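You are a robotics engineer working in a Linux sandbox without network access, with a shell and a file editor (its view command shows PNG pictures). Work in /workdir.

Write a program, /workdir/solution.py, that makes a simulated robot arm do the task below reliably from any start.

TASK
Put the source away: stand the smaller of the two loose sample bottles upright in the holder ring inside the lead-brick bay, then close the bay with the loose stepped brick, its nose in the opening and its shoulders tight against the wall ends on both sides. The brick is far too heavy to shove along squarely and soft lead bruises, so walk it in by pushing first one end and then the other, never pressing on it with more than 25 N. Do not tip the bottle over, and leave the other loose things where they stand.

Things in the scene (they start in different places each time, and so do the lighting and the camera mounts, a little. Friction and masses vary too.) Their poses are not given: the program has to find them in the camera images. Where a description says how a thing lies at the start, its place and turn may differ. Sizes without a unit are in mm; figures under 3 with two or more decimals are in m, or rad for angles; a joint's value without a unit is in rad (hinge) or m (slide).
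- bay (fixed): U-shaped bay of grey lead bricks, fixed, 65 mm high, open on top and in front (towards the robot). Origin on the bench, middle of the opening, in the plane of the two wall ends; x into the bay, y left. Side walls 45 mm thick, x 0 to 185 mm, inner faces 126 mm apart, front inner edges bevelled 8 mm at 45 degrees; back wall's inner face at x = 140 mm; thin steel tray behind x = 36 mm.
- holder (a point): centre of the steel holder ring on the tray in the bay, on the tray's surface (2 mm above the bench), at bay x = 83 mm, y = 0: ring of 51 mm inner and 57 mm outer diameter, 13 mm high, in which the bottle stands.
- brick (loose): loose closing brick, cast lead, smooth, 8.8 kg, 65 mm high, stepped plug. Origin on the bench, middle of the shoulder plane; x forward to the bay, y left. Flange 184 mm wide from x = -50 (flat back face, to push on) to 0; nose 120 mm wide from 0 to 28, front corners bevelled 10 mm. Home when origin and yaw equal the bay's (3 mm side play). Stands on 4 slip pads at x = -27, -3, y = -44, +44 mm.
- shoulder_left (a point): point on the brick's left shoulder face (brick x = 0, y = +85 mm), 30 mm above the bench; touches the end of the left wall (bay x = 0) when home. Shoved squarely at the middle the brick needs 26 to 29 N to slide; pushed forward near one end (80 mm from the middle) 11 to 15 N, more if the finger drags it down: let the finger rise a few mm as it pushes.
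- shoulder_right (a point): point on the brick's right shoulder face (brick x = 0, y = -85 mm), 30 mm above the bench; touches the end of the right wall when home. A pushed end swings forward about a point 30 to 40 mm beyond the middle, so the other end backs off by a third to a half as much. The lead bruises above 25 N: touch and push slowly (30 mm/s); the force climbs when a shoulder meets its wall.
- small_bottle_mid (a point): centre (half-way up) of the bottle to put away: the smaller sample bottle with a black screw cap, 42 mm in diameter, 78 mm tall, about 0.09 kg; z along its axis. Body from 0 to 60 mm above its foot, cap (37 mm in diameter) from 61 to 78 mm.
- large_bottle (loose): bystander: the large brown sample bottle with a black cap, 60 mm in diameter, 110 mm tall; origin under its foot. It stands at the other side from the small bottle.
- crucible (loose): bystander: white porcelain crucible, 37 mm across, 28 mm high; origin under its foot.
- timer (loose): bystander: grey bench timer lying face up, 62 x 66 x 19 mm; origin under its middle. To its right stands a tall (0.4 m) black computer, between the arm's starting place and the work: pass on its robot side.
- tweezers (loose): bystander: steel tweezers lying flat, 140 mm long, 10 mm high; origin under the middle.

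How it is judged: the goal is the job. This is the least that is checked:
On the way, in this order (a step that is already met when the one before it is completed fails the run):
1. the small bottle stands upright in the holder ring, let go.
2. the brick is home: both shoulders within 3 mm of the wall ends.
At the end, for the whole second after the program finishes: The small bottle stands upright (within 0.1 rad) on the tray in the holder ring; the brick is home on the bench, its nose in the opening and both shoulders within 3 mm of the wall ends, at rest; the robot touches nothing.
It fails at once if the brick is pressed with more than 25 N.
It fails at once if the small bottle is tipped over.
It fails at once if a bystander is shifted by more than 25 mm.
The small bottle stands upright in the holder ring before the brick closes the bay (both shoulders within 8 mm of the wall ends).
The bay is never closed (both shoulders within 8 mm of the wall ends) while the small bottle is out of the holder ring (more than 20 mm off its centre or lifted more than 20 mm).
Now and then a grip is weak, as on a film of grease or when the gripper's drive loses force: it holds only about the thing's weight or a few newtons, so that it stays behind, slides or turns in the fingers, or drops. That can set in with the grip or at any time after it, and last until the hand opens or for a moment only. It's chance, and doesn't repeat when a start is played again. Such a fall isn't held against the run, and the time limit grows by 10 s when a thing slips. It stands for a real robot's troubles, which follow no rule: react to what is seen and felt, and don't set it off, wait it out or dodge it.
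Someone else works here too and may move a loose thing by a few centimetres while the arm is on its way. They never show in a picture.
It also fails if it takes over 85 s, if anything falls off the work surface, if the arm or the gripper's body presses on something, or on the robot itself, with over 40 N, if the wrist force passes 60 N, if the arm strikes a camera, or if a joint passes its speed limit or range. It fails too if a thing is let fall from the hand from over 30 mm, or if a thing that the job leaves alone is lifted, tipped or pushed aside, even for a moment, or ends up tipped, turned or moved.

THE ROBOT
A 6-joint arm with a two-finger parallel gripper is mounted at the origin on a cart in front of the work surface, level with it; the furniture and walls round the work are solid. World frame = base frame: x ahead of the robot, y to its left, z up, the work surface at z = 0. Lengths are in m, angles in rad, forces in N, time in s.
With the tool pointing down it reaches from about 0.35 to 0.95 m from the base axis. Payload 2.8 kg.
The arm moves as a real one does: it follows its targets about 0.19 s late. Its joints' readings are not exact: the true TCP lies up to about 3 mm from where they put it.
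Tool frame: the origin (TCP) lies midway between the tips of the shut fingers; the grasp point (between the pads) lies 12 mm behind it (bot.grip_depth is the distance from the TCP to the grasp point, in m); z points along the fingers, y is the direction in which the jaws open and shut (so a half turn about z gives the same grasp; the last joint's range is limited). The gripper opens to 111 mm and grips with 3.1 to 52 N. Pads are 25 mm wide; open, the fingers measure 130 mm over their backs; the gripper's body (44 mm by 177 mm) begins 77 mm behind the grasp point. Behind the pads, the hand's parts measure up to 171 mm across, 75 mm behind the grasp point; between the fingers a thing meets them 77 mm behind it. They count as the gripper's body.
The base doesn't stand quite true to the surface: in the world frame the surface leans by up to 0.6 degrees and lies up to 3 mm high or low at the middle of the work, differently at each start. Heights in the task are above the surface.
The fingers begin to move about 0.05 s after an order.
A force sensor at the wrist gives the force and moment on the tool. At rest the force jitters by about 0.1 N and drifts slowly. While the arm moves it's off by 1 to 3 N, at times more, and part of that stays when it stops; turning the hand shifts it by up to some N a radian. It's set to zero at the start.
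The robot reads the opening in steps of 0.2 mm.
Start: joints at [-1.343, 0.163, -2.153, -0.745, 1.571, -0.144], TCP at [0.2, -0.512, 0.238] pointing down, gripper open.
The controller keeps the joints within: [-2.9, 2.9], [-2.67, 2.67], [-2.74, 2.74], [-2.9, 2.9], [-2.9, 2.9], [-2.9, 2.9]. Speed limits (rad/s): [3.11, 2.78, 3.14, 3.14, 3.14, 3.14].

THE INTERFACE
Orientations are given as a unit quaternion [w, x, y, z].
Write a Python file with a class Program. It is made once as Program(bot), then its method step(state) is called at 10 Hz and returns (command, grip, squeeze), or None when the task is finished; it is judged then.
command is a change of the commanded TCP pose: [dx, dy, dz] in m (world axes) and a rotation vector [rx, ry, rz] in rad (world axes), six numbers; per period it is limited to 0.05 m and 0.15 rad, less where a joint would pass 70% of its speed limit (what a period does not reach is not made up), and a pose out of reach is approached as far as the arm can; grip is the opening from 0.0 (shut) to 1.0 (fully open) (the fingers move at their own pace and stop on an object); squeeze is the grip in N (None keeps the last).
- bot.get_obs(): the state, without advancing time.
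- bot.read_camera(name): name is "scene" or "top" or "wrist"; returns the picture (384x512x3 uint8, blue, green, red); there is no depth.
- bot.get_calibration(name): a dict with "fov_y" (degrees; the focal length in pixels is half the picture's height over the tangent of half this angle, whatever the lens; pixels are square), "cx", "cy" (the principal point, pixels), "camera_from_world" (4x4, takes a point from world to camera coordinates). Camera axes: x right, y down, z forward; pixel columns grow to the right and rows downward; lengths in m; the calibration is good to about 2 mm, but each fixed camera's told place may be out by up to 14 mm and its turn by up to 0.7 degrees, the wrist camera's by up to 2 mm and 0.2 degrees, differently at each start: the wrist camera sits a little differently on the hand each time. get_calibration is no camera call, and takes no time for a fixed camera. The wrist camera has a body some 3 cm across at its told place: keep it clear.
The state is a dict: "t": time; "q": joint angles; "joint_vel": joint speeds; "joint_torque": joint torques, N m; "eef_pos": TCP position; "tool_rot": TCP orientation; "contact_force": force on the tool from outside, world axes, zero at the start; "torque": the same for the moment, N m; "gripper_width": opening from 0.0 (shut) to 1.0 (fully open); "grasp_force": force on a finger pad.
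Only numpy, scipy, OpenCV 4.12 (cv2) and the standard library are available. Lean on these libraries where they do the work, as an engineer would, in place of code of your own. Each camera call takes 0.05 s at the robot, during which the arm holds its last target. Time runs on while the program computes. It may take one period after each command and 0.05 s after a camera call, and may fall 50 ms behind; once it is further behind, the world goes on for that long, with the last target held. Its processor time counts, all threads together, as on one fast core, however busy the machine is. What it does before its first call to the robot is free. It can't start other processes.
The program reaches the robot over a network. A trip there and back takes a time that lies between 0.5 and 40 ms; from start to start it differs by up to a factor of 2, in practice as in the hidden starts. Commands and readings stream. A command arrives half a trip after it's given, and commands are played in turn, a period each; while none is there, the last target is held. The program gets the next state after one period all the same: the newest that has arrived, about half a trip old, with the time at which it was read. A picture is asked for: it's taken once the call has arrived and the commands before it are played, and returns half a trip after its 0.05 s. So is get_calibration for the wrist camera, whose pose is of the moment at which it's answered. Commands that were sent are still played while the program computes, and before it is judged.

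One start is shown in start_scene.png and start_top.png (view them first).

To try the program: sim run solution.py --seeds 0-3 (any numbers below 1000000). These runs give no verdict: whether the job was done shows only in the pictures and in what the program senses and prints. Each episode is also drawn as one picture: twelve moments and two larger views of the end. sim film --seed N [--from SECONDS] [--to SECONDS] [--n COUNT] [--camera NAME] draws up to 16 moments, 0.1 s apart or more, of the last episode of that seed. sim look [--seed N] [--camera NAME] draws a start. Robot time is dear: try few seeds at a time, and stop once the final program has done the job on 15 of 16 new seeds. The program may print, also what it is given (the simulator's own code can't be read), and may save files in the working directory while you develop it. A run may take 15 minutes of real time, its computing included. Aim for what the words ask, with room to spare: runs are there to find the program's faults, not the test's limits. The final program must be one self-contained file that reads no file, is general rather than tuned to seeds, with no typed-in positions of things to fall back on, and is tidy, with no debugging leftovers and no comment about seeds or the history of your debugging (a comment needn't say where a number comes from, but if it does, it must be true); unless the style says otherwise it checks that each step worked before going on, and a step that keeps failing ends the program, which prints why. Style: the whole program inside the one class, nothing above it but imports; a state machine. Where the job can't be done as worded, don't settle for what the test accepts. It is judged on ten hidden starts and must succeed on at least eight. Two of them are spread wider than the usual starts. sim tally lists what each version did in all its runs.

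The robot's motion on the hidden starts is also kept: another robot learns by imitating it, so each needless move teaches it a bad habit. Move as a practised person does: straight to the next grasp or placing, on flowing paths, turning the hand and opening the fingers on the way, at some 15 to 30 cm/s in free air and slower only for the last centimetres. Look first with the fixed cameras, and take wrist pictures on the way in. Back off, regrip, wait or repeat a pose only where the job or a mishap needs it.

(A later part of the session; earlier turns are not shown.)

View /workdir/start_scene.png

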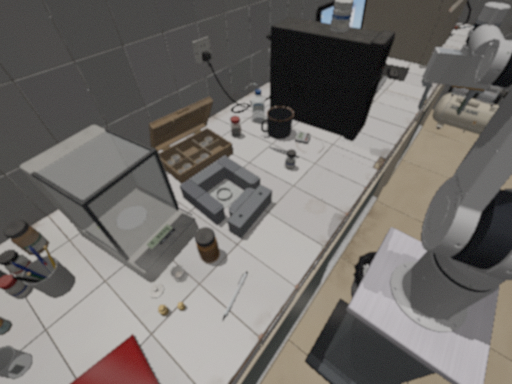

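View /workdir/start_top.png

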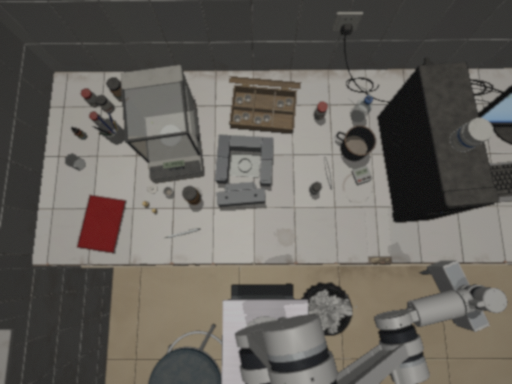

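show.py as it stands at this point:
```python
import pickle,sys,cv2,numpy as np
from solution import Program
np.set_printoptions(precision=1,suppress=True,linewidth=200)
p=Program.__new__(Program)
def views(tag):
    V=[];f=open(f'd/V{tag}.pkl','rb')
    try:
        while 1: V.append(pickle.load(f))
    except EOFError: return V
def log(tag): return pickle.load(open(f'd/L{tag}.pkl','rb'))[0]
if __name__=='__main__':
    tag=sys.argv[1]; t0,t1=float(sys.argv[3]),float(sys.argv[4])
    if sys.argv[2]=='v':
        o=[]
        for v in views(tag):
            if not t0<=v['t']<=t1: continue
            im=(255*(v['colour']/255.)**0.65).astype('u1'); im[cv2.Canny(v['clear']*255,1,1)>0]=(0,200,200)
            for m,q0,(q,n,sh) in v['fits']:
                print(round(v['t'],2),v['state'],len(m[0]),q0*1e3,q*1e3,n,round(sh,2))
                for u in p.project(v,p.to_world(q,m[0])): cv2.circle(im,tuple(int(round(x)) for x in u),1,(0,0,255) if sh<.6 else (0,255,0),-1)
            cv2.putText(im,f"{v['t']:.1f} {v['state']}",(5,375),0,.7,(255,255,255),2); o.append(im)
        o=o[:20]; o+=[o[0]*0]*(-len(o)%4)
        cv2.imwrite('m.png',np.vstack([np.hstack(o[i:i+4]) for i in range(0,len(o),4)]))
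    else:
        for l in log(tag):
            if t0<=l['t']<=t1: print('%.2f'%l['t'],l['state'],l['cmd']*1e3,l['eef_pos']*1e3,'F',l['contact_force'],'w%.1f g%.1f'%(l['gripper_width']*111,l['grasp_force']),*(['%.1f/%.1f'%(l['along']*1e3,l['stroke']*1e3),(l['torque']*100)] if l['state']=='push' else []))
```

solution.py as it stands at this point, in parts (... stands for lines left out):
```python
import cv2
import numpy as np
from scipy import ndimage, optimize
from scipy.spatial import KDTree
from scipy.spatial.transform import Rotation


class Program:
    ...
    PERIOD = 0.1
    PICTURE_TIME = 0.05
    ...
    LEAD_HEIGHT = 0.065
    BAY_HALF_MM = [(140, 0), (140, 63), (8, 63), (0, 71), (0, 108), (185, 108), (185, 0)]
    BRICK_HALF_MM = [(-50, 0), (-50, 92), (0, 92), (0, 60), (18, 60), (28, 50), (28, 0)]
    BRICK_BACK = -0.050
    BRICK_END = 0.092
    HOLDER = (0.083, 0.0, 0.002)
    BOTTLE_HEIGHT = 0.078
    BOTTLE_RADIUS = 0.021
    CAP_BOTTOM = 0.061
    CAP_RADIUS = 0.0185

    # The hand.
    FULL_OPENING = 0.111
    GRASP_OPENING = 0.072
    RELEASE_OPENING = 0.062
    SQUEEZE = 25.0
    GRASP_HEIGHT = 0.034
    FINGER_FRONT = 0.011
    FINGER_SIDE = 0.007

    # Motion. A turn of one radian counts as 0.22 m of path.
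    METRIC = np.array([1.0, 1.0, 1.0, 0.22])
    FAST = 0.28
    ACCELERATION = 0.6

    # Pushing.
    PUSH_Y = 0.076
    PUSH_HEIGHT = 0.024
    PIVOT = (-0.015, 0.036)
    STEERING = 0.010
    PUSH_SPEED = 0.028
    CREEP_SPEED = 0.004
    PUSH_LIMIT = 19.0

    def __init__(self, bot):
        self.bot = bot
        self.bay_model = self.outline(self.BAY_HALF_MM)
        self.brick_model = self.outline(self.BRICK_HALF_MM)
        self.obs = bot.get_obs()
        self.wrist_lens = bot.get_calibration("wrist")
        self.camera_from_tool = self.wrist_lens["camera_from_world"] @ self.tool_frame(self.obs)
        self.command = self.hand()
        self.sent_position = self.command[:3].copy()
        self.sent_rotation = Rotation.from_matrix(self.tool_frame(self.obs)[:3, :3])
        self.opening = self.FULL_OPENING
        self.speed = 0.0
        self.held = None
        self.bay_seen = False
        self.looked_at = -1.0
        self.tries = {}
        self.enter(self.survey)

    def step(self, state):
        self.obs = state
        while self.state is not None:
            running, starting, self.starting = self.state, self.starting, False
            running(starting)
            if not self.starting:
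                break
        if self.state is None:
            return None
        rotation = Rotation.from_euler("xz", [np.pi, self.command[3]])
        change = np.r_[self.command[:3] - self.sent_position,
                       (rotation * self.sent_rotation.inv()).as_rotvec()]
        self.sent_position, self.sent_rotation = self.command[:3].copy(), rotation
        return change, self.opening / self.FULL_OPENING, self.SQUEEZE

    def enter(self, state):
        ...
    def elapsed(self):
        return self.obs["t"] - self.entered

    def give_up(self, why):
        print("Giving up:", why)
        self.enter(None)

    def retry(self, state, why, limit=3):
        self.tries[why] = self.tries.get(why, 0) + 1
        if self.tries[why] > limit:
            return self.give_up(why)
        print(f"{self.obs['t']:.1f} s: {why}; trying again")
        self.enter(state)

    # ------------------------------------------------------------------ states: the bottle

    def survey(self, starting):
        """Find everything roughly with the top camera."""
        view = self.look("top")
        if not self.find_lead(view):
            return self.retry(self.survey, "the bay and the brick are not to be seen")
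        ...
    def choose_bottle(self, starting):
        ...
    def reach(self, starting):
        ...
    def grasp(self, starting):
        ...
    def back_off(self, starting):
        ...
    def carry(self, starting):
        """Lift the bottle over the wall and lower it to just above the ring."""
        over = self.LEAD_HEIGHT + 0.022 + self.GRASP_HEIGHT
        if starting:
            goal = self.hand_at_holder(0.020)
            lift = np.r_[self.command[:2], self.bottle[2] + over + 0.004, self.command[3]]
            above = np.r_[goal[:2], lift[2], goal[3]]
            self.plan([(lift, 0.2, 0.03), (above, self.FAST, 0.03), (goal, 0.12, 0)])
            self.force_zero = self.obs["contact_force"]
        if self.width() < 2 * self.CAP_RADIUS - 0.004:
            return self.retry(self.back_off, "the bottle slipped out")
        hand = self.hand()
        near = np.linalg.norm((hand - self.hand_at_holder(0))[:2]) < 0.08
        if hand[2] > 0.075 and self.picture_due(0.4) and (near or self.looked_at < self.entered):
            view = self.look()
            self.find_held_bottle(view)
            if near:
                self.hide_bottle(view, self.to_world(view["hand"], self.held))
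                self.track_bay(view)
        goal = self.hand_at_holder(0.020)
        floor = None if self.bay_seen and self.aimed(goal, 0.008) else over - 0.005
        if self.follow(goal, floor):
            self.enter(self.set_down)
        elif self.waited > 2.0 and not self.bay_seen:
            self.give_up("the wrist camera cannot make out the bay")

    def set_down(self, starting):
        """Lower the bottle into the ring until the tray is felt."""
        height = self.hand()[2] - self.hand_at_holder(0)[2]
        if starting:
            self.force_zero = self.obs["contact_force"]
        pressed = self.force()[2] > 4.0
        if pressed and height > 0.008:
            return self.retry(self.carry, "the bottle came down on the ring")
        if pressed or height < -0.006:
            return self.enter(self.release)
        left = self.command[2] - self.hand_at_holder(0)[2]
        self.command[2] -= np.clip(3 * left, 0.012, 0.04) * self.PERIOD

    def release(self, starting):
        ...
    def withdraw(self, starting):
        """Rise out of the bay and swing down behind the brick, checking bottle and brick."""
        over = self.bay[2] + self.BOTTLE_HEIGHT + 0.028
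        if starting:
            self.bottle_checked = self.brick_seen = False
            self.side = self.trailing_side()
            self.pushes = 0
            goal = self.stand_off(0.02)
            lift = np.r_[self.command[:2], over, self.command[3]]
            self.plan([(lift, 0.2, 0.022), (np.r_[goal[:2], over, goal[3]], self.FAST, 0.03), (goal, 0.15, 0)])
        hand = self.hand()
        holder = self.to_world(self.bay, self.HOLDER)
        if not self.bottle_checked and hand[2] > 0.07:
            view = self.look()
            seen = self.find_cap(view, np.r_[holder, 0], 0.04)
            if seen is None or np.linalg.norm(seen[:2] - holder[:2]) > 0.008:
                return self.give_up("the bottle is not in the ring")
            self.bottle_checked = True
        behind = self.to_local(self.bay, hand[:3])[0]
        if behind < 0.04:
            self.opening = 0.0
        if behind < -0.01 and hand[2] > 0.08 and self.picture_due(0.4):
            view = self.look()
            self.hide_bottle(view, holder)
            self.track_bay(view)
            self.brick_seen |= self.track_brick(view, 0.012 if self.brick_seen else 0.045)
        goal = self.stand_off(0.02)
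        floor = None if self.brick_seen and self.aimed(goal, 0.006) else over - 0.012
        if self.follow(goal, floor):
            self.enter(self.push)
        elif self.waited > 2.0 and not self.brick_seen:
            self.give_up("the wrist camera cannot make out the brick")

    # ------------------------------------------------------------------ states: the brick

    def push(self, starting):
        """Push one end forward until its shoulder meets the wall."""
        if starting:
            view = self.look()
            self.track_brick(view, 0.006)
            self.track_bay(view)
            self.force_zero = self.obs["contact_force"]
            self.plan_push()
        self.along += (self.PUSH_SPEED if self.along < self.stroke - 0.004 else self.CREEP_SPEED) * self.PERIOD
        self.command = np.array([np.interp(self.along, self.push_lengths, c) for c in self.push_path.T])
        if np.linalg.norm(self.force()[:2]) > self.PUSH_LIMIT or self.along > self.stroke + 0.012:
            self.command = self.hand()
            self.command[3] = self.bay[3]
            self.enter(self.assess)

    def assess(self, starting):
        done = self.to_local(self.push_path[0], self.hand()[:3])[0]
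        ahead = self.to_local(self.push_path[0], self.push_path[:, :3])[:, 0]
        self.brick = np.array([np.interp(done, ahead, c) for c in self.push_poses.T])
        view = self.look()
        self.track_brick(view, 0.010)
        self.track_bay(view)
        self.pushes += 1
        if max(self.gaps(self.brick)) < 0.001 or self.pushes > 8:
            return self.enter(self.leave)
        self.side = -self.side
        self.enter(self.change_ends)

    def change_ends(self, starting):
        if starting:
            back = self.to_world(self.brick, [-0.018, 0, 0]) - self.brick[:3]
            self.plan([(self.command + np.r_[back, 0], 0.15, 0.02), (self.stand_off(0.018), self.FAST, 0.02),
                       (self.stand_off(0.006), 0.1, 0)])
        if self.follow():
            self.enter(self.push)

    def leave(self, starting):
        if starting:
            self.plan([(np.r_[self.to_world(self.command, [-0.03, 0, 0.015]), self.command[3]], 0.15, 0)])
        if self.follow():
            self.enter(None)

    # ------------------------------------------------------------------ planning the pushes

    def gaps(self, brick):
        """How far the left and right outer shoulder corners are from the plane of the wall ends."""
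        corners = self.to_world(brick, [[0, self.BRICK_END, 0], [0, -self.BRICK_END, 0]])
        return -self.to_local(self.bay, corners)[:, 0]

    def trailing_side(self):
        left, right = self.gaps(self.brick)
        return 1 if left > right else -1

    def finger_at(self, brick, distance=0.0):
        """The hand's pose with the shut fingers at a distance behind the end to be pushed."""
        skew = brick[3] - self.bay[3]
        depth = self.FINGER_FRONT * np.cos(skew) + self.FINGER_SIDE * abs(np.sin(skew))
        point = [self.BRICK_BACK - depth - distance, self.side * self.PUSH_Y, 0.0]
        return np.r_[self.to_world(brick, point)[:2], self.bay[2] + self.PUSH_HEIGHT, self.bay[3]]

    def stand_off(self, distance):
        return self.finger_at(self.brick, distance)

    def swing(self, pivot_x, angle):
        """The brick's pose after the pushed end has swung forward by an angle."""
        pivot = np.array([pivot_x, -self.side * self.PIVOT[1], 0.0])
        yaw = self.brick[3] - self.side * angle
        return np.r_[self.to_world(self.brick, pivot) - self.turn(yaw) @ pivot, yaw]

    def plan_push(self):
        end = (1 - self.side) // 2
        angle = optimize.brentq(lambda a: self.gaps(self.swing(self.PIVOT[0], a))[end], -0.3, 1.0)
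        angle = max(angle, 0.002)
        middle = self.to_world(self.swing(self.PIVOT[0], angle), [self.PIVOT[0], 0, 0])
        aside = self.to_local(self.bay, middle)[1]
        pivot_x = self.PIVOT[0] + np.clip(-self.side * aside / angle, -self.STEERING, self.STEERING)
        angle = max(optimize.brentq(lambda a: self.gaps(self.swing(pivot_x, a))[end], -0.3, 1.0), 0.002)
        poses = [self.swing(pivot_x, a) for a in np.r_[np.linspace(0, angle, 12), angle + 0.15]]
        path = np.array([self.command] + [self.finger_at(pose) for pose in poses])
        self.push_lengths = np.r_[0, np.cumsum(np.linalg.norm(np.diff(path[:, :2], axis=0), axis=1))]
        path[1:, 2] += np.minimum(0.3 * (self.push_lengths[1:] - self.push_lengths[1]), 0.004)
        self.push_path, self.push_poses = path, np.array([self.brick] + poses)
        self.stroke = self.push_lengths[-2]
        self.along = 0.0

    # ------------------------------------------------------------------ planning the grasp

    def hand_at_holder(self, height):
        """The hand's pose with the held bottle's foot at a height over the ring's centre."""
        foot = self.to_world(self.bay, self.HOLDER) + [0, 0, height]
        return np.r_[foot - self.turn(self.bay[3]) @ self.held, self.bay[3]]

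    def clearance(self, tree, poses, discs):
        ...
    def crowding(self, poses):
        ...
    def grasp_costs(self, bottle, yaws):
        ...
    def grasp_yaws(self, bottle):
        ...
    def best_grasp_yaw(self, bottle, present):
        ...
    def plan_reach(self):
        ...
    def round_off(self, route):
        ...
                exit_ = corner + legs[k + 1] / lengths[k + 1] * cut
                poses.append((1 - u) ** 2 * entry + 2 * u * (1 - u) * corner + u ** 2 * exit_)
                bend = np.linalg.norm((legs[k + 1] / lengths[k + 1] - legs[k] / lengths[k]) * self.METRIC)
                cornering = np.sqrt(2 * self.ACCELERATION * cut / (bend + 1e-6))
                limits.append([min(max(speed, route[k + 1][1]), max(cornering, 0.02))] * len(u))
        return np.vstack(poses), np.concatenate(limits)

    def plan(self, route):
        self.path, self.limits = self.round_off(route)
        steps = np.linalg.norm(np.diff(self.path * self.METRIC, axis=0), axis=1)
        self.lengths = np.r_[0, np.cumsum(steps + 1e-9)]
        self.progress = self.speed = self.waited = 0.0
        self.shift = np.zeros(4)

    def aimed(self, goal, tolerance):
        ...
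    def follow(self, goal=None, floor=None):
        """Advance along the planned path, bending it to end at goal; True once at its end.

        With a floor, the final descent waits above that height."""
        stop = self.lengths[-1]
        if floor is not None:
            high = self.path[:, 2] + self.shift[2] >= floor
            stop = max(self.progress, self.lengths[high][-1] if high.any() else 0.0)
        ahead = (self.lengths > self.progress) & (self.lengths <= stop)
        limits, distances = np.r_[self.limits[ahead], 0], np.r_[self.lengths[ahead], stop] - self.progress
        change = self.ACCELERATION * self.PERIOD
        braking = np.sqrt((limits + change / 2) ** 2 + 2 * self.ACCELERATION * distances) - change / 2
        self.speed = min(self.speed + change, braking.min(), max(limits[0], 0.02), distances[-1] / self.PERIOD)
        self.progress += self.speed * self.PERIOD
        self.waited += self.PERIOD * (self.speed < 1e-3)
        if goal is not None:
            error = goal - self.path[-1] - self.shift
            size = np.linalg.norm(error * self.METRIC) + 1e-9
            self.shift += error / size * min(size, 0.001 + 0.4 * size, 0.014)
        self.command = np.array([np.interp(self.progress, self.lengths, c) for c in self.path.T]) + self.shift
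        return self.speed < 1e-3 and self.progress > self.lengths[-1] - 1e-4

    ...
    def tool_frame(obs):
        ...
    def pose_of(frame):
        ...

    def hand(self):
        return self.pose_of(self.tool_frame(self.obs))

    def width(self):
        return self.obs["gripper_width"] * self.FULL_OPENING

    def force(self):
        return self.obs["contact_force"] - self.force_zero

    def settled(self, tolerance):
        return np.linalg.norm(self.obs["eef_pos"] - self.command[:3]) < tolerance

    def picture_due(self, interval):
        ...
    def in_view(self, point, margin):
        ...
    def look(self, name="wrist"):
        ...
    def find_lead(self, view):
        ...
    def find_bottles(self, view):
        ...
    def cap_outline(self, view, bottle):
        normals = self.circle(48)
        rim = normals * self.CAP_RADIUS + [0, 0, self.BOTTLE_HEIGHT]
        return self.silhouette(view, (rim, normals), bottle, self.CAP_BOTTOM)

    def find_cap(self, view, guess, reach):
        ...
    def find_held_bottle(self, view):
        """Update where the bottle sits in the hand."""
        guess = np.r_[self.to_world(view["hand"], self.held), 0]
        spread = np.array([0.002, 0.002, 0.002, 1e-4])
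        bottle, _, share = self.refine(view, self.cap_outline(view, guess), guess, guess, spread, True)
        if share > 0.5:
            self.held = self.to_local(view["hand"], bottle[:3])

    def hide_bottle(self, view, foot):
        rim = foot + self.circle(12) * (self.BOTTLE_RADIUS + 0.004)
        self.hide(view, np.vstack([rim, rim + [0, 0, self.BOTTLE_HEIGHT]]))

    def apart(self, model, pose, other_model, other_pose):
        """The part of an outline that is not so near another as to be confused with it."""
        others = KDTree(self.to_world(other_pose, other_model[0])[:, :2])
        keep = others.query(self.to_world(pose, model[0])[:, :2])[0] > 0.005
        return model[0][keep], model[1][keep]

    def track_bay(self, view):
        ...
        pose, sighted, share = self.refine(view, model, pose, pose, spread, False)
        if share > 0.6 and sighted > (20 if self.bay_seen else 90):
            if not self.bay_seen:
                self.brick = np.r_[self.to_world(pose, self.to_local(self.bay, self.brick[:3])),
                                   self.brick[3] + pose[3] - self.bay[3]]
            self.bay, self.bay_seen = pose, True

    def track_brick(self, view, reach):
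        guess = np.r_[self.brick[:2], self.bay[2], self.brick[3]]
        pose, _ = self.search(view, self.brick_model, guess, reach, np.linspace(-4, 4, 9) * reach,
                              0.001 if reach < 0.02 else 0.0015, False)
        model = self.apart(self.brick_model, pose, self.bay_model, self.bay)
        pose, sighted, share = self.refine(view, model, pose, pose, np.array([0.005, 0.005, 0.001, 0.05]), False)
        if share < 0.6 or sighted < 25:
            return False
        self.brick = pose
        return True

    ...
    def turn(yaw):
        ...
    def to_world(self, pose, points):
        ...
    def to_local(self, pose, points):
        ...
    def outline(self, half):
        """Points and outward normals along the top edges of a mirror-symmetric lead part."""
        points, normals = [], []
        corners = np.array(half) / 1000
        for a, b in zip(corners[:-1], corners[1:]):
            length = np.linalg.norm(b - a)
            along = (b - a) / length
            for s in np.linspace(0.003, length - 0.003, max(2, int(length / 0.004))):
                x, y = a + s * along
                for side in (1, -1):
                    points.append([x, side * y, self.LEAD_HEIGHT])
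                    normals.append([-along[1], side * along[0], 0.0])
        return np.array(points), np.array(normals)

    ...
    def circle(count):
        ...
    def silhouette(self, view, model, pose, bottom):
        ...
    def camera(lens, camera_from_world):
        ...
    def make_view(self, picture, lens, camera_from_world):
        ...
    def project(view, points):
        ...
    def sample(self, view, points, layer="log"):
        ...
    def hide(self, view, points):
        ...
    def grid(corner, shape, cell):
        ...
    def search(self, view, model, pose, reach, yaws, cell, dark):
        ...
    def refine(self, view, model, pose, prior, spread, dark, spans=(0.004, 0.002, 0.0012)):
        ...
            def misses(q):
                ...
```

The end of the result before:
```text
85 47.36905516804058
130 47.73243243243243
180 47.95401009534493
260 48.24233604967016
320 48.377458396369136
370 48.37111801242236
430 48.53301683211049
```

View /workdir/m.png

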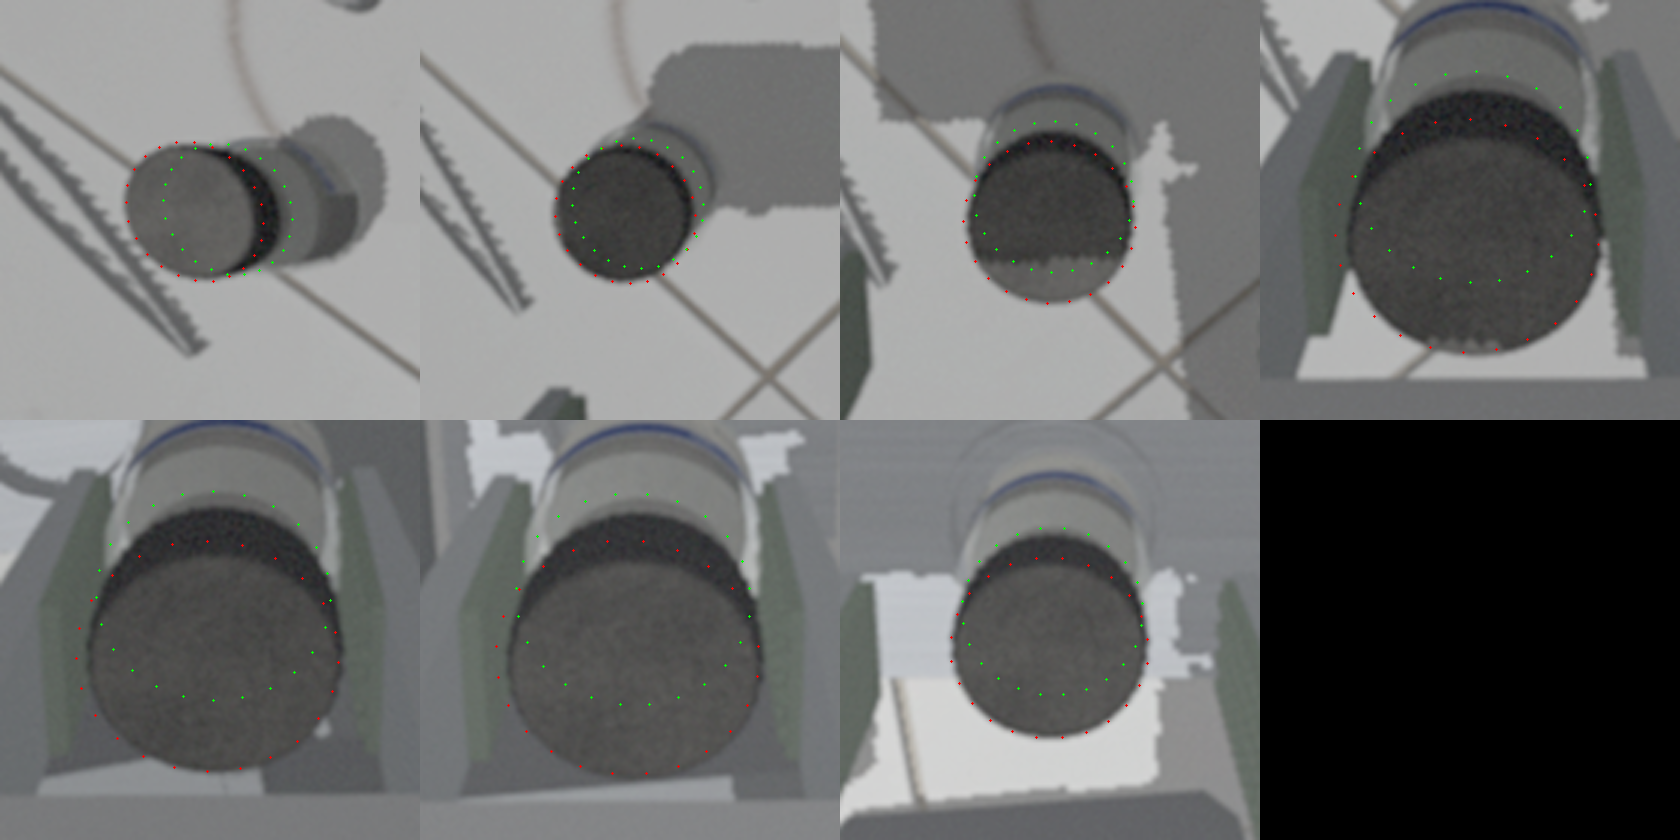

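```bash
cd /workdir; cat > t3.py <<'E'
from show import *
from scipy import optimize
V=views('48667')
def full(v): 
    w=p.make_view(v['colour'],{'fov_y':2*np.degrees(np.arctan(192/v['f'])),'cx':v['centre'][0],'cy':v['centre'][1]},v['pose']); return w
for R,top,bot in ((18.5,78,61),(18,77,63),(17.7,77,63),(17.7,76,64),(17.4,77,64),(17.7,78,65)):
    p.CAP_RADIUS,p.BOTTLE_HEIGHT,p.CAP_BOTTOM=R/1e3,top/1e3,bot/1e3
    print(R,top,bot)
    for v in V[1:8]:
        w=full(v);q=v['fits'][0][2][0].copy()
        if v['state']=='reach': q[2]=-.001
        r=p.refine(w,p.cap_outline(w,q),q,q,np.array([.005,.005,.01,1e-4]),True); print('  ',r[0][:3]*1e3,round(r[2],2), p.to_local(v['hand'],r[0][:3])*1e3)
E
python3 t3.py
```

```text
18.5 78 61
   [ 575.9 -304.3  -12.7] 0.77 [  63.1  151.  -195.4]
   [ 571.6 -304.2  -16.8] 1.0 [  22.6   49.7 -180.7]
   [ 568.8 -304.7  -12.6] 1.0 [  -2.4    4.4 -120.6]
   [ 568.9 -305.    52.3] 1.0 [ -6.5  -0.6 -42. ]
   [596.8 -69.2  80.7] 1.0 [ -5.6  -0.6 -40.7]
   [598.9 -17.3  68.8] 0.98 [ -5.9  -0.7 -40. ]
   [593.4 -12.1  -8.2] 1.0 [ -8.6  -0.9 -86. ]
18 77 63
   [ 573.1 -306.7   -5.3] 1.0 [  63.3  147.3 -188. ]
   [ 571.4 -306.3   -8.8] 1.0 [  24.    48.1 -172.7]
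   [ 570.5 -307.    -4.9] 1.0 [   0.4    3.9 -113. ]
   [ 571.5 -307.8   58.5] 1.0 [ -2.6  -1.  -35.7]
   [600.5 -70.5  86.7] 1.0 [ -1.8  -1.  -34.7]
   [602.4 -18.1  74.6] 0.98 [ -2.3  -1.  -34.2]
   [596.8 -12.8  -0.9] 1.0 [ -5.1  -1.2 -78.7]
17.7 77 63
   [ 571.9 -307.8   -2.2] 1.0 [  63.4  145.6 -185. ]
   [ 571.4 -307.2   -5.3] 1.0 [  24.6   47.4 -169.2]
   [ 571.2 -307.9   -2. ] 1.0 [   1.5    3.7 -110.1]
   [ 572.2 -308.6   60.2] 1.0 [ -1.6  -1.1 -34. ]
   [601.5 -70.8  88.4] 1.0 [ -0.7  -1.1 -33. ]
   [603.4 -18.3  76.4] 0.98 [ -1.3  -1.1 -32.4]
   [597.9 -13.    1.4] 1.0 [ -4.   -1.3 -76.4]
17.7 76 64
   [ 570.4 -309.2    1.6] 1.0 [  63.6  143.6 -181.2]
   [ 571.3 -307.8   -2.9] 1.0 [  25.    46.9 -166.8]
   [ 571.7 -308.5    0.4] 1.0 [   2.3    3.6 -107.6]
   [ 573.1 -309.6   62.8] 1.0 [ -0.3  -1.2 -31.5]
   [602.8 -71.3  90.9] 1.0 [  0.7  -1.2 -30.4]
   [604.8 -18.6  78.9] 0.96 [  0.1  -1.2 -29.9]
   [598.9 -13.2   4.1] 1.0 [ -2.9  -1.4 -73.8]
17.4 77 64
   [ 569.8 -309.8    2.5] 1.0 [  63.7  142.8 -180.3]
   [ 571.3 -308.7   -0.6] 1.0 [  25.5   46.3 -164.5]
   [ 572.1 -309.     1.4] 1.0 [   2.9    3.5 -106.7]
   [ 573.3 -309.8   62.7] 1.0 [  0.1  -1.2 -31.5]
   [603.1 -71.4  90.9] 1.0 [  1.   -1.2 -30.5]
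   [605.1 -18.7  78.8] 0.96 [  0.4  -1.3 -30. ]
   [599.5 -13.4   4.6] 1.0 [ -2.3  -1.4 -73.2]
17.7 78 65
   [ 570.9 -308.8   -1.3] 1.0 [  63.6  144.3 -184. ]
   [ 571.4 -307.5   -5.6] 1.0 [  24.8   47.2 -169.5]
   [ 571.5 -308.2   -2.3] 1.0 [   1.8    3.7 -110.4]
   [ 572.7 -309.1   60.1] 1.0 [ -1.   -1.1 -34.2]
   [602.1 -71.1  88.2] 1.0 [ -0.   -1.2 -33.2]
   [604.1 -18.5  76.1] 0.96 [ -0.6  -1.2 -32.7]
   [598.5 -13.2   1.4] 1.0 [ -3.4  -1.4 -76.4]
```

```bash
cd /workdir; python3 - <<'E'
s=open('solution.py').read()
def rep(a,b,n=1):
    global s
    assert s.count(a)>=1,a
    s=s.replace(a,b)
def block(a,b,new):
    global s
    i=s.index(a); j=s.index(b,i); s=s[:i]+new+s[j:]
rep("import cv2\n","from collections import deque\n\nimport cv2\n")
rep('''    CAP_BOTTOM = 0.061
    CAP_RADIUS = 0.0185
''','''    CAP_RADIUS = 0.0177  # the black part of the cap, as the pictures show it
    CAP_BOTTOM = 0.064
    CAP_TOP = 0.0775
''')
rep("rim = normals * self.CAP_RADIUS + [0, 0, self.BOTTLE_HEIGHT]","rim = normals * self.CAP_RADIUS + [0, 0, self.CAP_TOP]")
rep("FINGER_FRONT = 0.011\n    FINGER_SIDE = 0.007","FINGER_FRONT = 0.0115\n    FINGER_SIDE = 0.006")
block("    PUSH_Y = ","    def __init__",'''    PUSH_Y = 0.076
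    PUSH_HEIGHT = 0.036  # high enough for the gripper's body to clear the large bottle
    PIVOT = (-0.015, 0.031)  # the brick swings about this point on the side not pushed
    STEERING = 0.010  # how far the finger's sideways drag can shift that point along x
    PUSH_SPEED = 0.028
    CREEP_SPEED = 0.002  # against a wall the force climbs by about 9 N per mm
    PUSH_LIMIT = 20.0
    TIGHT = 0.0013

''')
rep("        self.tries = {}\n","        self.tries = {}\n        self.recent_forces = deque(maxlen=6)\n")
rep("        self.obs = state\n","        self.obs = state\n        self.recent_forces.append(state[\"contact_force\"])\n")
rep('''            self.force_zero = self.obs["contact_force"]
        if self.width() <''','''        if self.width() <''')
rep('self.force_zero = self.obs["contact_force"]','self.zero_force()')
rep('''    def force(self):''','''    def zero_force(self):
        self.force_zero = np.median(self.recent_forces, axis=0)

    def force(self):''')
rep("(goal, 0.12, 0)])","(goal, 0.12, 0)], 0.04)")
rep("(goal, 0.15, 0)])\n        hand","(goal, 0.15, 0)], 0.02)\n        hand")
rep("            self.pushes = 0\n","")
rep("self.stand_off(0.02)","self.finger_at(self.brick, 0.016)")
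rep("        self.bay_seen = False\n","""        self.bay_seen = False
        self.finger_front = self.FINGER_FRONT
        self.sliding_forces = []
        self.pushes = 0
        self.open_gap = np.inf
""")
block("    def push(self","    def leave",'''    def push(self, starting):
        """Push one end forward, ever more slowly as its shoulder nears the wall.

        A long stroke stops just short of the wall; a short one creeps on until the wall is felt."""
        if starting:
            self.zero_force()
            self.plan_push()
            self.felt = []
        force = self.force()
        forward = -force @ self.turn(self.bay[3])[:, 0]
        self.felt.append(forward)
        under_way = self.along[-1] - self.along[0]
        left = self.stroke_left(self.hand()) - under_way - (0.002 if self.pushes == 0 else 0.0)
        self.blocked = np.linalg.norm(force) > self.PUSH_LIMIT or (left < 0.003 and forward > self.wall_force())
        if self.blocked or left < (-0.004 if self.short_stroke else 0.001):
            return self.enter(self.ease_off)
        speed = min(2.5 * (left - 0.0005), max(2.5 * (self.nose_rubs - self.along[-1]), 0.004))
        self.along.append(self.along[-1] + np.clip(speed, self.CREEP_SPEED, self.PUSH_SPEED) * self.PERIOD)
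        self.command = np.array([np.interp(self.along[-1], self.push_lengths, c) for c in self.push_path.T])

    def ease_off(self, starting):
        """Take the load off the brick, then see how it stands before the finger has left it."""
        if starting:
            self.command[:2] = self.hand()[:2]
            self.retreat = iter((0.003, 0.006))
        distance = next(self.retreat, None)
        if distance is None:
            return self.enter(self.assess)
        self.command[:3] -= distance * self.turn(self.brick[3])[:, 0]

    def assess(self, starting):
        """Measure both shoulder gaps, and either finish or go to the other end."""
        view = self.look()
        self.brick = min(self.push_poses, key=lambda pose: abs(self.stroke_left(view["hand"], pose)))
        if not self.track_brick(view, 0.008):
            if not self.count("the wrist camera has lost the brick"):
                return
        else:
            slack = self.stroke_left(view["hand"], self.brick)
            self.finger_front += np.clip(slack, -0.004, 0.004) * (0.5 if self.pushes else 1.0)
        self.pushes += 1
        pushed, other = self.gaps(self.brick)[::self.side]
        on_wall = self.blocked and pushed < 0.002
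        if on_wall:
            other -= pushed
            # The far shoulder opens by at most 0.6 of what this one has closed.
            self.open_gap = min(other, 0.6 * self.open_gap)
        else:
            self.open_gap = np.inf
            self.sliding_forces += [f for f in self.felt if f > 5.0]
        if self.open_gap < self.TIGHT and other < 0.002:
            print(f"Brick home after {self.pushes} pushes; wider shoulder gap {1000 * max(other, 0):.1f} mm.")
            return self.enter(self.leave)
        if self.pushes >= 16:
            return self.give_up("the brick will not go home")
        self.side = -self.side
        self.enter(self.change_ends)

    def change_ends(self, starting):
        if starting:
            here = self.to_local(self.brick, self.command[:3])
            there = self.finger_at(self.brick, 0.016)
            back = [self.to_local(self.brick, there[:3])[0] - 0.003, here[1], self.PUSH_HEIGHT]
            self.plan([(np.r_[self.to_world(self.brick, back), there[3]], 0.15, 0.02),
                       (there, self.FAST, 0.02), (self.finger_at(self.brick, 0.005), 0.1, 0)], self.PUSH_SPEED)
        if self.follow():
            self.enter(self.push)

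''')
rep("[-0.03, 0, 0.015]","[-0.025, 0, 0.015]")
block("    def retry(self","    # ------------------------------------------------------------------ states: the bottle",'''    def count(self, trouble, limit=3):
        """Note a trouble; give up and return False if it keeps coming back."""
        self.tries[trouble] = self.tries.get(trouble, 0) + 1
        if self.tries[trouble] > limit:
            self.give_up(trouble)
            return False
        print(f"{self.obs['t']:.1f} s: {trouble}")
        return True

    def retry(self, state, trouble):
        if self.count(trouble):
            self.enter(state)

''')
block("    def finger_at(","    def swing(",'''    def touching_x(self, brick):
        """The TCP's x in the brick's frame when the shut fingers touch its back."""
        skew = brick[3] - self.bay[3]
        return self.BRICK_BACK - self.finger_front * np.cos(skew) - self.FINGER_SIDE * abs(np.sin(skew))

    def finger_at(self, brick, distance=0.0):
        """The hand's pose with the shut fingers at a distance behind the end to be pushed."""
        point = [self.touching_x(brick) - distance, self.side * self.PUSH_Y, 0.0]
        return np.r_[self.to_world(brick, point)[:2], self.bay[2] + self.PUSH_HEIGHT, self.bay[3]]

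    def stroke_left(self, hand, brick=None):
        """How far the fingers are from the brick's back, by default with its shoulder on the wall."""
        brick = self.brick_on_wall if brick is None else brick
        return self.touching_x(brick) - self.to_local(brick, hand[:3])[0]

    def wall_force(self):
        """A push clearly harder than the brick has needed to slide."""
        if not self.sliding_forces:
            return self.PUSH_LIMIT
        return np.clip(np.percentile(self.sliding_forces, 75) + 4.0, 14.5, 18.5)

    def nose_clearance(self, brick):
        """The least distance between the brick's nose and the side walls."""
        clearances = []
        for half, pose, corners, other in ((self.BAY_HALF_MM, self.bay, self.BRICK_HALF_MM[4:6], brick),
                                           (self.BRICK_HALF_MM[3:], brick, self.BAY_HALF_MM[2:4], self.bay)):
            polygon = np.float32(half + [(x, -y) for x, y in half[::-1]])
            points = np.array([(x, side * y, 0) for x, y in corners for side in (1, -1)]) / 1000
            clearances += [-cv2.pointPolygonTest(polygon, (x, y), True)
                           for x, y, _ in 1000 * self.to_local(pose, self.to_world(other, points))]
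        return min(clearances) / 1000

''')
block("    def plan_push(","    # ------------------------------------------------------------------ planning the grasp",'''    def swing_to_wall(self, pivot_x):
        return optimize.brentq(lambda angle: self.gaps(self.swing(pivot_x, angle))[::self.side][0], -0.4, 1.1)

    def plan_push(self):
        """The finger's arc for one push, drawn sideways so as to steer the nose to the middle."""
        angle = max(self.swing_to_wall(self.PIVOT[0]), 0.002)
        middle = self.to_world(self.swing(self.PIVOT[0], angle), [self.PIVOT[0], 0, 0])
        aside = self.to_local(self.bay, middle)[1]
        aside -= np.clip(aside, -0.0007, 0.0007)
        pivot_x = self.PIVOT[0] + np.clip(-self.side * aside / angle, -self.STEERING, self.STEERING)
        angle = self.swing_to_wall(pivot_x)
        self.brick_on_wall = self.swing(pivot_x, angle)
        self.push_poses = [self.swing(pivot_x, a) for a in np.arange(0, max(angle, 0) + 0.1, 0.01)]
        self.push_path = np.array([self.command] + [self.finger_at(pose) for pose in self.push_poses])
        steps = np.linalg.norm(np.diff(self.push_path[:, :2], axis=0), axis=1)
        self.push_lengths = np.r_[0, np.cumsum(steps)]
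        pushed = self.push_lengths[1:] - self.push_lengths[1]
        self.push_path[1:, 2] += 0.004 * (1 - np.exp(-pushed / 0.007)) + 0.03 * pushed
        rubs = [self.nose_clearance(pose) < 0.001 for pose in self.push_poses]
        self.nose_rubs = np.min(self.push_lengths[1:][rubs], initial=np.inf)
        self.short_stroke = self.pushes > 1 and self.gaps(self.brick)[::self.side][0] < 0.014
        self.along = deque([0.0], maxlen=4)  # the arm is three periods behind its commands

''')
rep("    def plan(self, route):\n","    def plan(self, route, exit_speed=0.0):\n")
rep("        self.progress = self.speed = self.waited = 0.0\n","        self.exit_speed = exit_speed\n        self.progress = self.speed = self.waited = 0.0\n")
block("        stop = self.lengths[-1]\n","        self.progress += self.speed",'''        stop, last_speed = self.lengths[-1], self.exit_speed
        arrived = self.progress > stop - 1e-4
        if floor is not None:
            high = self.path[:, 2] + self.shift[2] >= floor
            stop, last_speed = max(self.progress, np.max(self.lengths[high], initial=0.0)), 0.0
        ahead = (self.lengths > self.progress) & (self.lengths <= stop)
        limits = np.r_[self.limits[ahead], last_speed]
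        distances = np.r_[self.lengths[ahead], stop] - self.progress
        change = self.ACCELERATION * self.PERIOD
        braking = np.sqrt((limits + change / 2) ** 2 + 2 * self.ACCELERATION * distances) - change / 2
        self.speed = min(self.speed + change, braking.min(), max(limits[0], 0.02), distances[-1] / self.PERIOD)
''')
rep("        return self.speed < 1e-3 and self.progress > self.lengths[-1] - 1e-4","        return arrived")
# held bottle: fitted without the finger mask
rep('''        guess = np.r_[self.to_world(view["hand"], self.held), 0]
        spread = np.array([0.002, 0.002, 0.002, 1e-4])
''','''        view = {**view, "clear": np.ones_like(view["clear"])}
        guess = np.r_[self.to_world(view["hand"], self.held), 0]
        spread = np.array([0.002, 0.002, 0.004, 1e-4])
''')
block("    def apart(","    def track_brick",'''    def distinct(self, view, model, pose, other_model, other_pose):
        """The part of an outline not to be confused with its own foot line or with another part."""
        points, normals = model
        eye = self.to_local(pose, view["eye"])
        side_seen = np.sum((eye - points) * normals, axis=1) * self.LEAD_HEIGHT / eye[2]
        others = KDTree(self.to_world(other_pose, other_model[0])[:, :2])
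        apart = others.query(self.to_world(pose, points)[:, :2])[0] > 0.005
        keep = apart & ((side_seen < 0.0008) | (side_seen > 0.0035))
        return points[keep], normals[keep]

    def track_bay(self, view):
        """Update the bay's pose from a wrist picture that shows enough of it."""
        pose, spread = self.bay, np.array([0.003, 0.003, 0.002, 0.008])
        if not self.bay_seen:
            pose, _ = self.search(view, self.bay_model, pose, 0.045, np.arange(-0.06, 0.061, 0.02), 0.0015, False)
            spread = np.array([0.01, 0.01, 0.004, 0.05])
        model = self.distinct(view, self.bay_model, pose, self.brick_model, self.brick)
        pose, sighted, share = self.refine(view, model, pose, pose, spread, False)
        if share > 0.6 and sighted > (60 if self.bay_seen else 90):
            if not self.bay_seen:
                self.brick = np.r_[self.to_world(pose, self.to_local(self.bay, self.brick[:3])),
                                   self.brick[3] + pose[3] - self.bay[3]]
            self.bay, self.bay_seen = pose, True

''')
rep("self.apart(self.brick_model, pose,","self.distinct(view, self.brick_model, pose,")
rep("                x, y = a + s * along\n","                x, y = a + s * along + 0.0004 * np.array([along[1], -along[0]])  # the edges are rounded\n")
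open('solution.py','w').write(s)
d=open('dbg.txt').read()
d=d.replace("'along','stroke',","'along',").replace("'front'","'finger_front'")
d=d.replace("        s.ev.append(e);","""        if e[1] in('change_ends','leave'): e+=('F%.1f'%max(np.linalg.norm(l['contact_force']-s.force_zero) for l in s.L[-len(s.felt)-2:]),'B' if s.blocked else '', 'n%.1f'%(1e3*s.nose_clearance(s.brick)))
        if e[1]=='push' and s.pushes==0: e+=((s.gaps(s.brick)*1e3).round(1).tolist(),round(1e3*float(s.to_local(s.bay,s.to_world(s.brick,[-.015,0,0]))[1]),1))
        if e[1]=='withdraw': e+=((1e3*(s.bottle[:3]-s.to_world(s.bay,s.HOLDER))).round(1).tolist(),)
        if e[1] not in('assess','ease_off','choose_bottle','survey') and not(e[1]=='push' and s.pushes): s.ev.append(e)
        pass;""")
open('dbg.txt','w').write(d)
t=open('show.py').read().replace("'%.1f/%.1f'%(l['along']*1e3,l['stroke']*1e3),(l['torque']*100)","'%.1f'%(l['along'][-1]*1e3)")
open('show.py','w').write(t)
E
cat solution.py dbg.txt > dev.py; sim run dev.py --seeds 0-3
```

```text
seed 0: ran (45.31 s, 0.28 s of it while the program computed)
  peaks (forces smoothed over 0.04 s; joint_speed as a share of its limit): {'wrist_N': 16.86, 'joint_speed': 0.27}
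  printed:
    tag 48667
    Brick home after 7 pushes; wider shoulder gap 1.3 mm.
    (0.08, reach) (3.32, grasp) (3.72, carry) (6.49, set_down) (7.29, release) (7.59, withdraw, [-0.7, -0.4, 3.5]) (9.7, push, [36.3, 21.4], 4.8) (12.77, change_ends, [4.1, 34.8], 3.3, F14.0, , n5.9) (16.84, change_ends, [22.7, 2.0], 2.3, F9.9, , n3.7) (22.81, change_ends, [1.8, 12.3], 1.8, F11.2, , n2.8) (27.68, change_ends, [9.3, -0.3], 2.2, F16.6, B, n-0.9) (33.95, change_ends, [-0.1, 4.3], 1.2, F15.7, B, n2.4) (38.32, change_ends, [2.6, -0.2], 2.1, F15.4, B, n0.4) (43.59, leave, [-0.0, 1.3], 1.1, F16.3, B, n2.0) (43.99, None)
seed 1: stopped at 85.00 s: out of time (85.0 s, 0.35 s of it while the program computed)
  peaks (forces smoothed over 0.04 s; joint_speed as a share of its limit): {'wrist_N': 18.2, 'joint_speed': 0.21}
  printed:
    tag 48667
seed 2: ran (56.48 s, 0.31 s of it while the program computed)
  peaks (forces smoothed over 0.04 s; joint_speed as a share of its limit): {'wrist_N': 18.29, 'joint_speed': 0.25}; upsets: ['small_bottle was moved 19 mm at 2.0 s']
  printed:
    tag 48667
    Brick home after 8 pushes; wider shoulder gap 1.6 mm.
    (0.09, reach) (3.48, grasp) (3.88, carry) (6.88, set_down) (7.58, release) (7.88, withdraw, [-0.3, 0.6, 5.1]) (10.12, push, [15.1, 44.6], 6.8) (13.8, change_ends, [35.7, 5.2], 4.6, F13.8, , n7.9) (17.68, change_ends, [1.6, 22.8], 5.3, F13.5, , n1.3) (26.06, change_ends, [9.8, 2.0], 1.7, F13.8, , n-0.0) (33.03, change_ends, [-0.8, 8.6], 2.3, F17.9, B, n1.9) (38.72, change_ends, [4.4, -0.4], 1.4, F17.8, B, n0.8) (44.5, change_ends, [-0.4, 2.9], 2.0, F18.3, B, n1.5) (50.38, change_ends, [1.2, -0.7], 1.4, F16.8, B, n1.2) (54.76, leave, [-0.6, 1.0], 1.7, F17.7, B, n1.5) (55.16, None)
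seed 3: ran (50.43 s, 0.31 s of it while the program computed)
  peaks (forces smoothed over 0.04 s; joint_speed as a share of its limit): {'wrist_N': 17.41, 'joint_speed': 0.25}; upsets: ['small_bottle was moved 25 mm at 1.5 s']
  printed:
    tag 48667
    Brick home after 8 pushes; wider shoulder gap 1.3 mm.
    (0.07, reach) (3.52, grasp) (3.92, carry) (6.48, set_down) (7.48, release) (7.78, withdraw, [0.6, -0.5, 1.7]) (9.88, push, [23.1, 45.6], 1.0) (13.55, change_ends, [46.1, 2.1], 0.2, F12.1, , n12.5) (17.92, change_ends, [1.8, 26.1], 1.9, F10.9, , n5.4) (21.78, change_ends, [14.9, 2.2], 0.7, F11.8, , n1.9) (27.95, change_ends, [1.9, 9.6], 1.4, F10.5, , n2.7) (33.12, change_ends, [7.2, -0.3], 1.1, F17.3, B, n0.6) (39.18, change_ends, [0.0, 3.9], 1.1, F16.6, B, n2.4) (44.25, change_ends, [2.0, -0.1], 1.3, F17.2, B, n1.3) (48.72, leave, [-0.0, 1.3], 1.2, F16.7, B, n2.0) (49.12, None)
seed 0 drawn, picture: /workdir/pics/film_26_0.png
seed 1 drawn, picture: /workdir/pics/film_26_1.png
seed 2 drawn, picture: /workdir/pics/film_26_2.png
seed 3 drawn, picture: /workdir/pics/film_26_3.png
4 run
```

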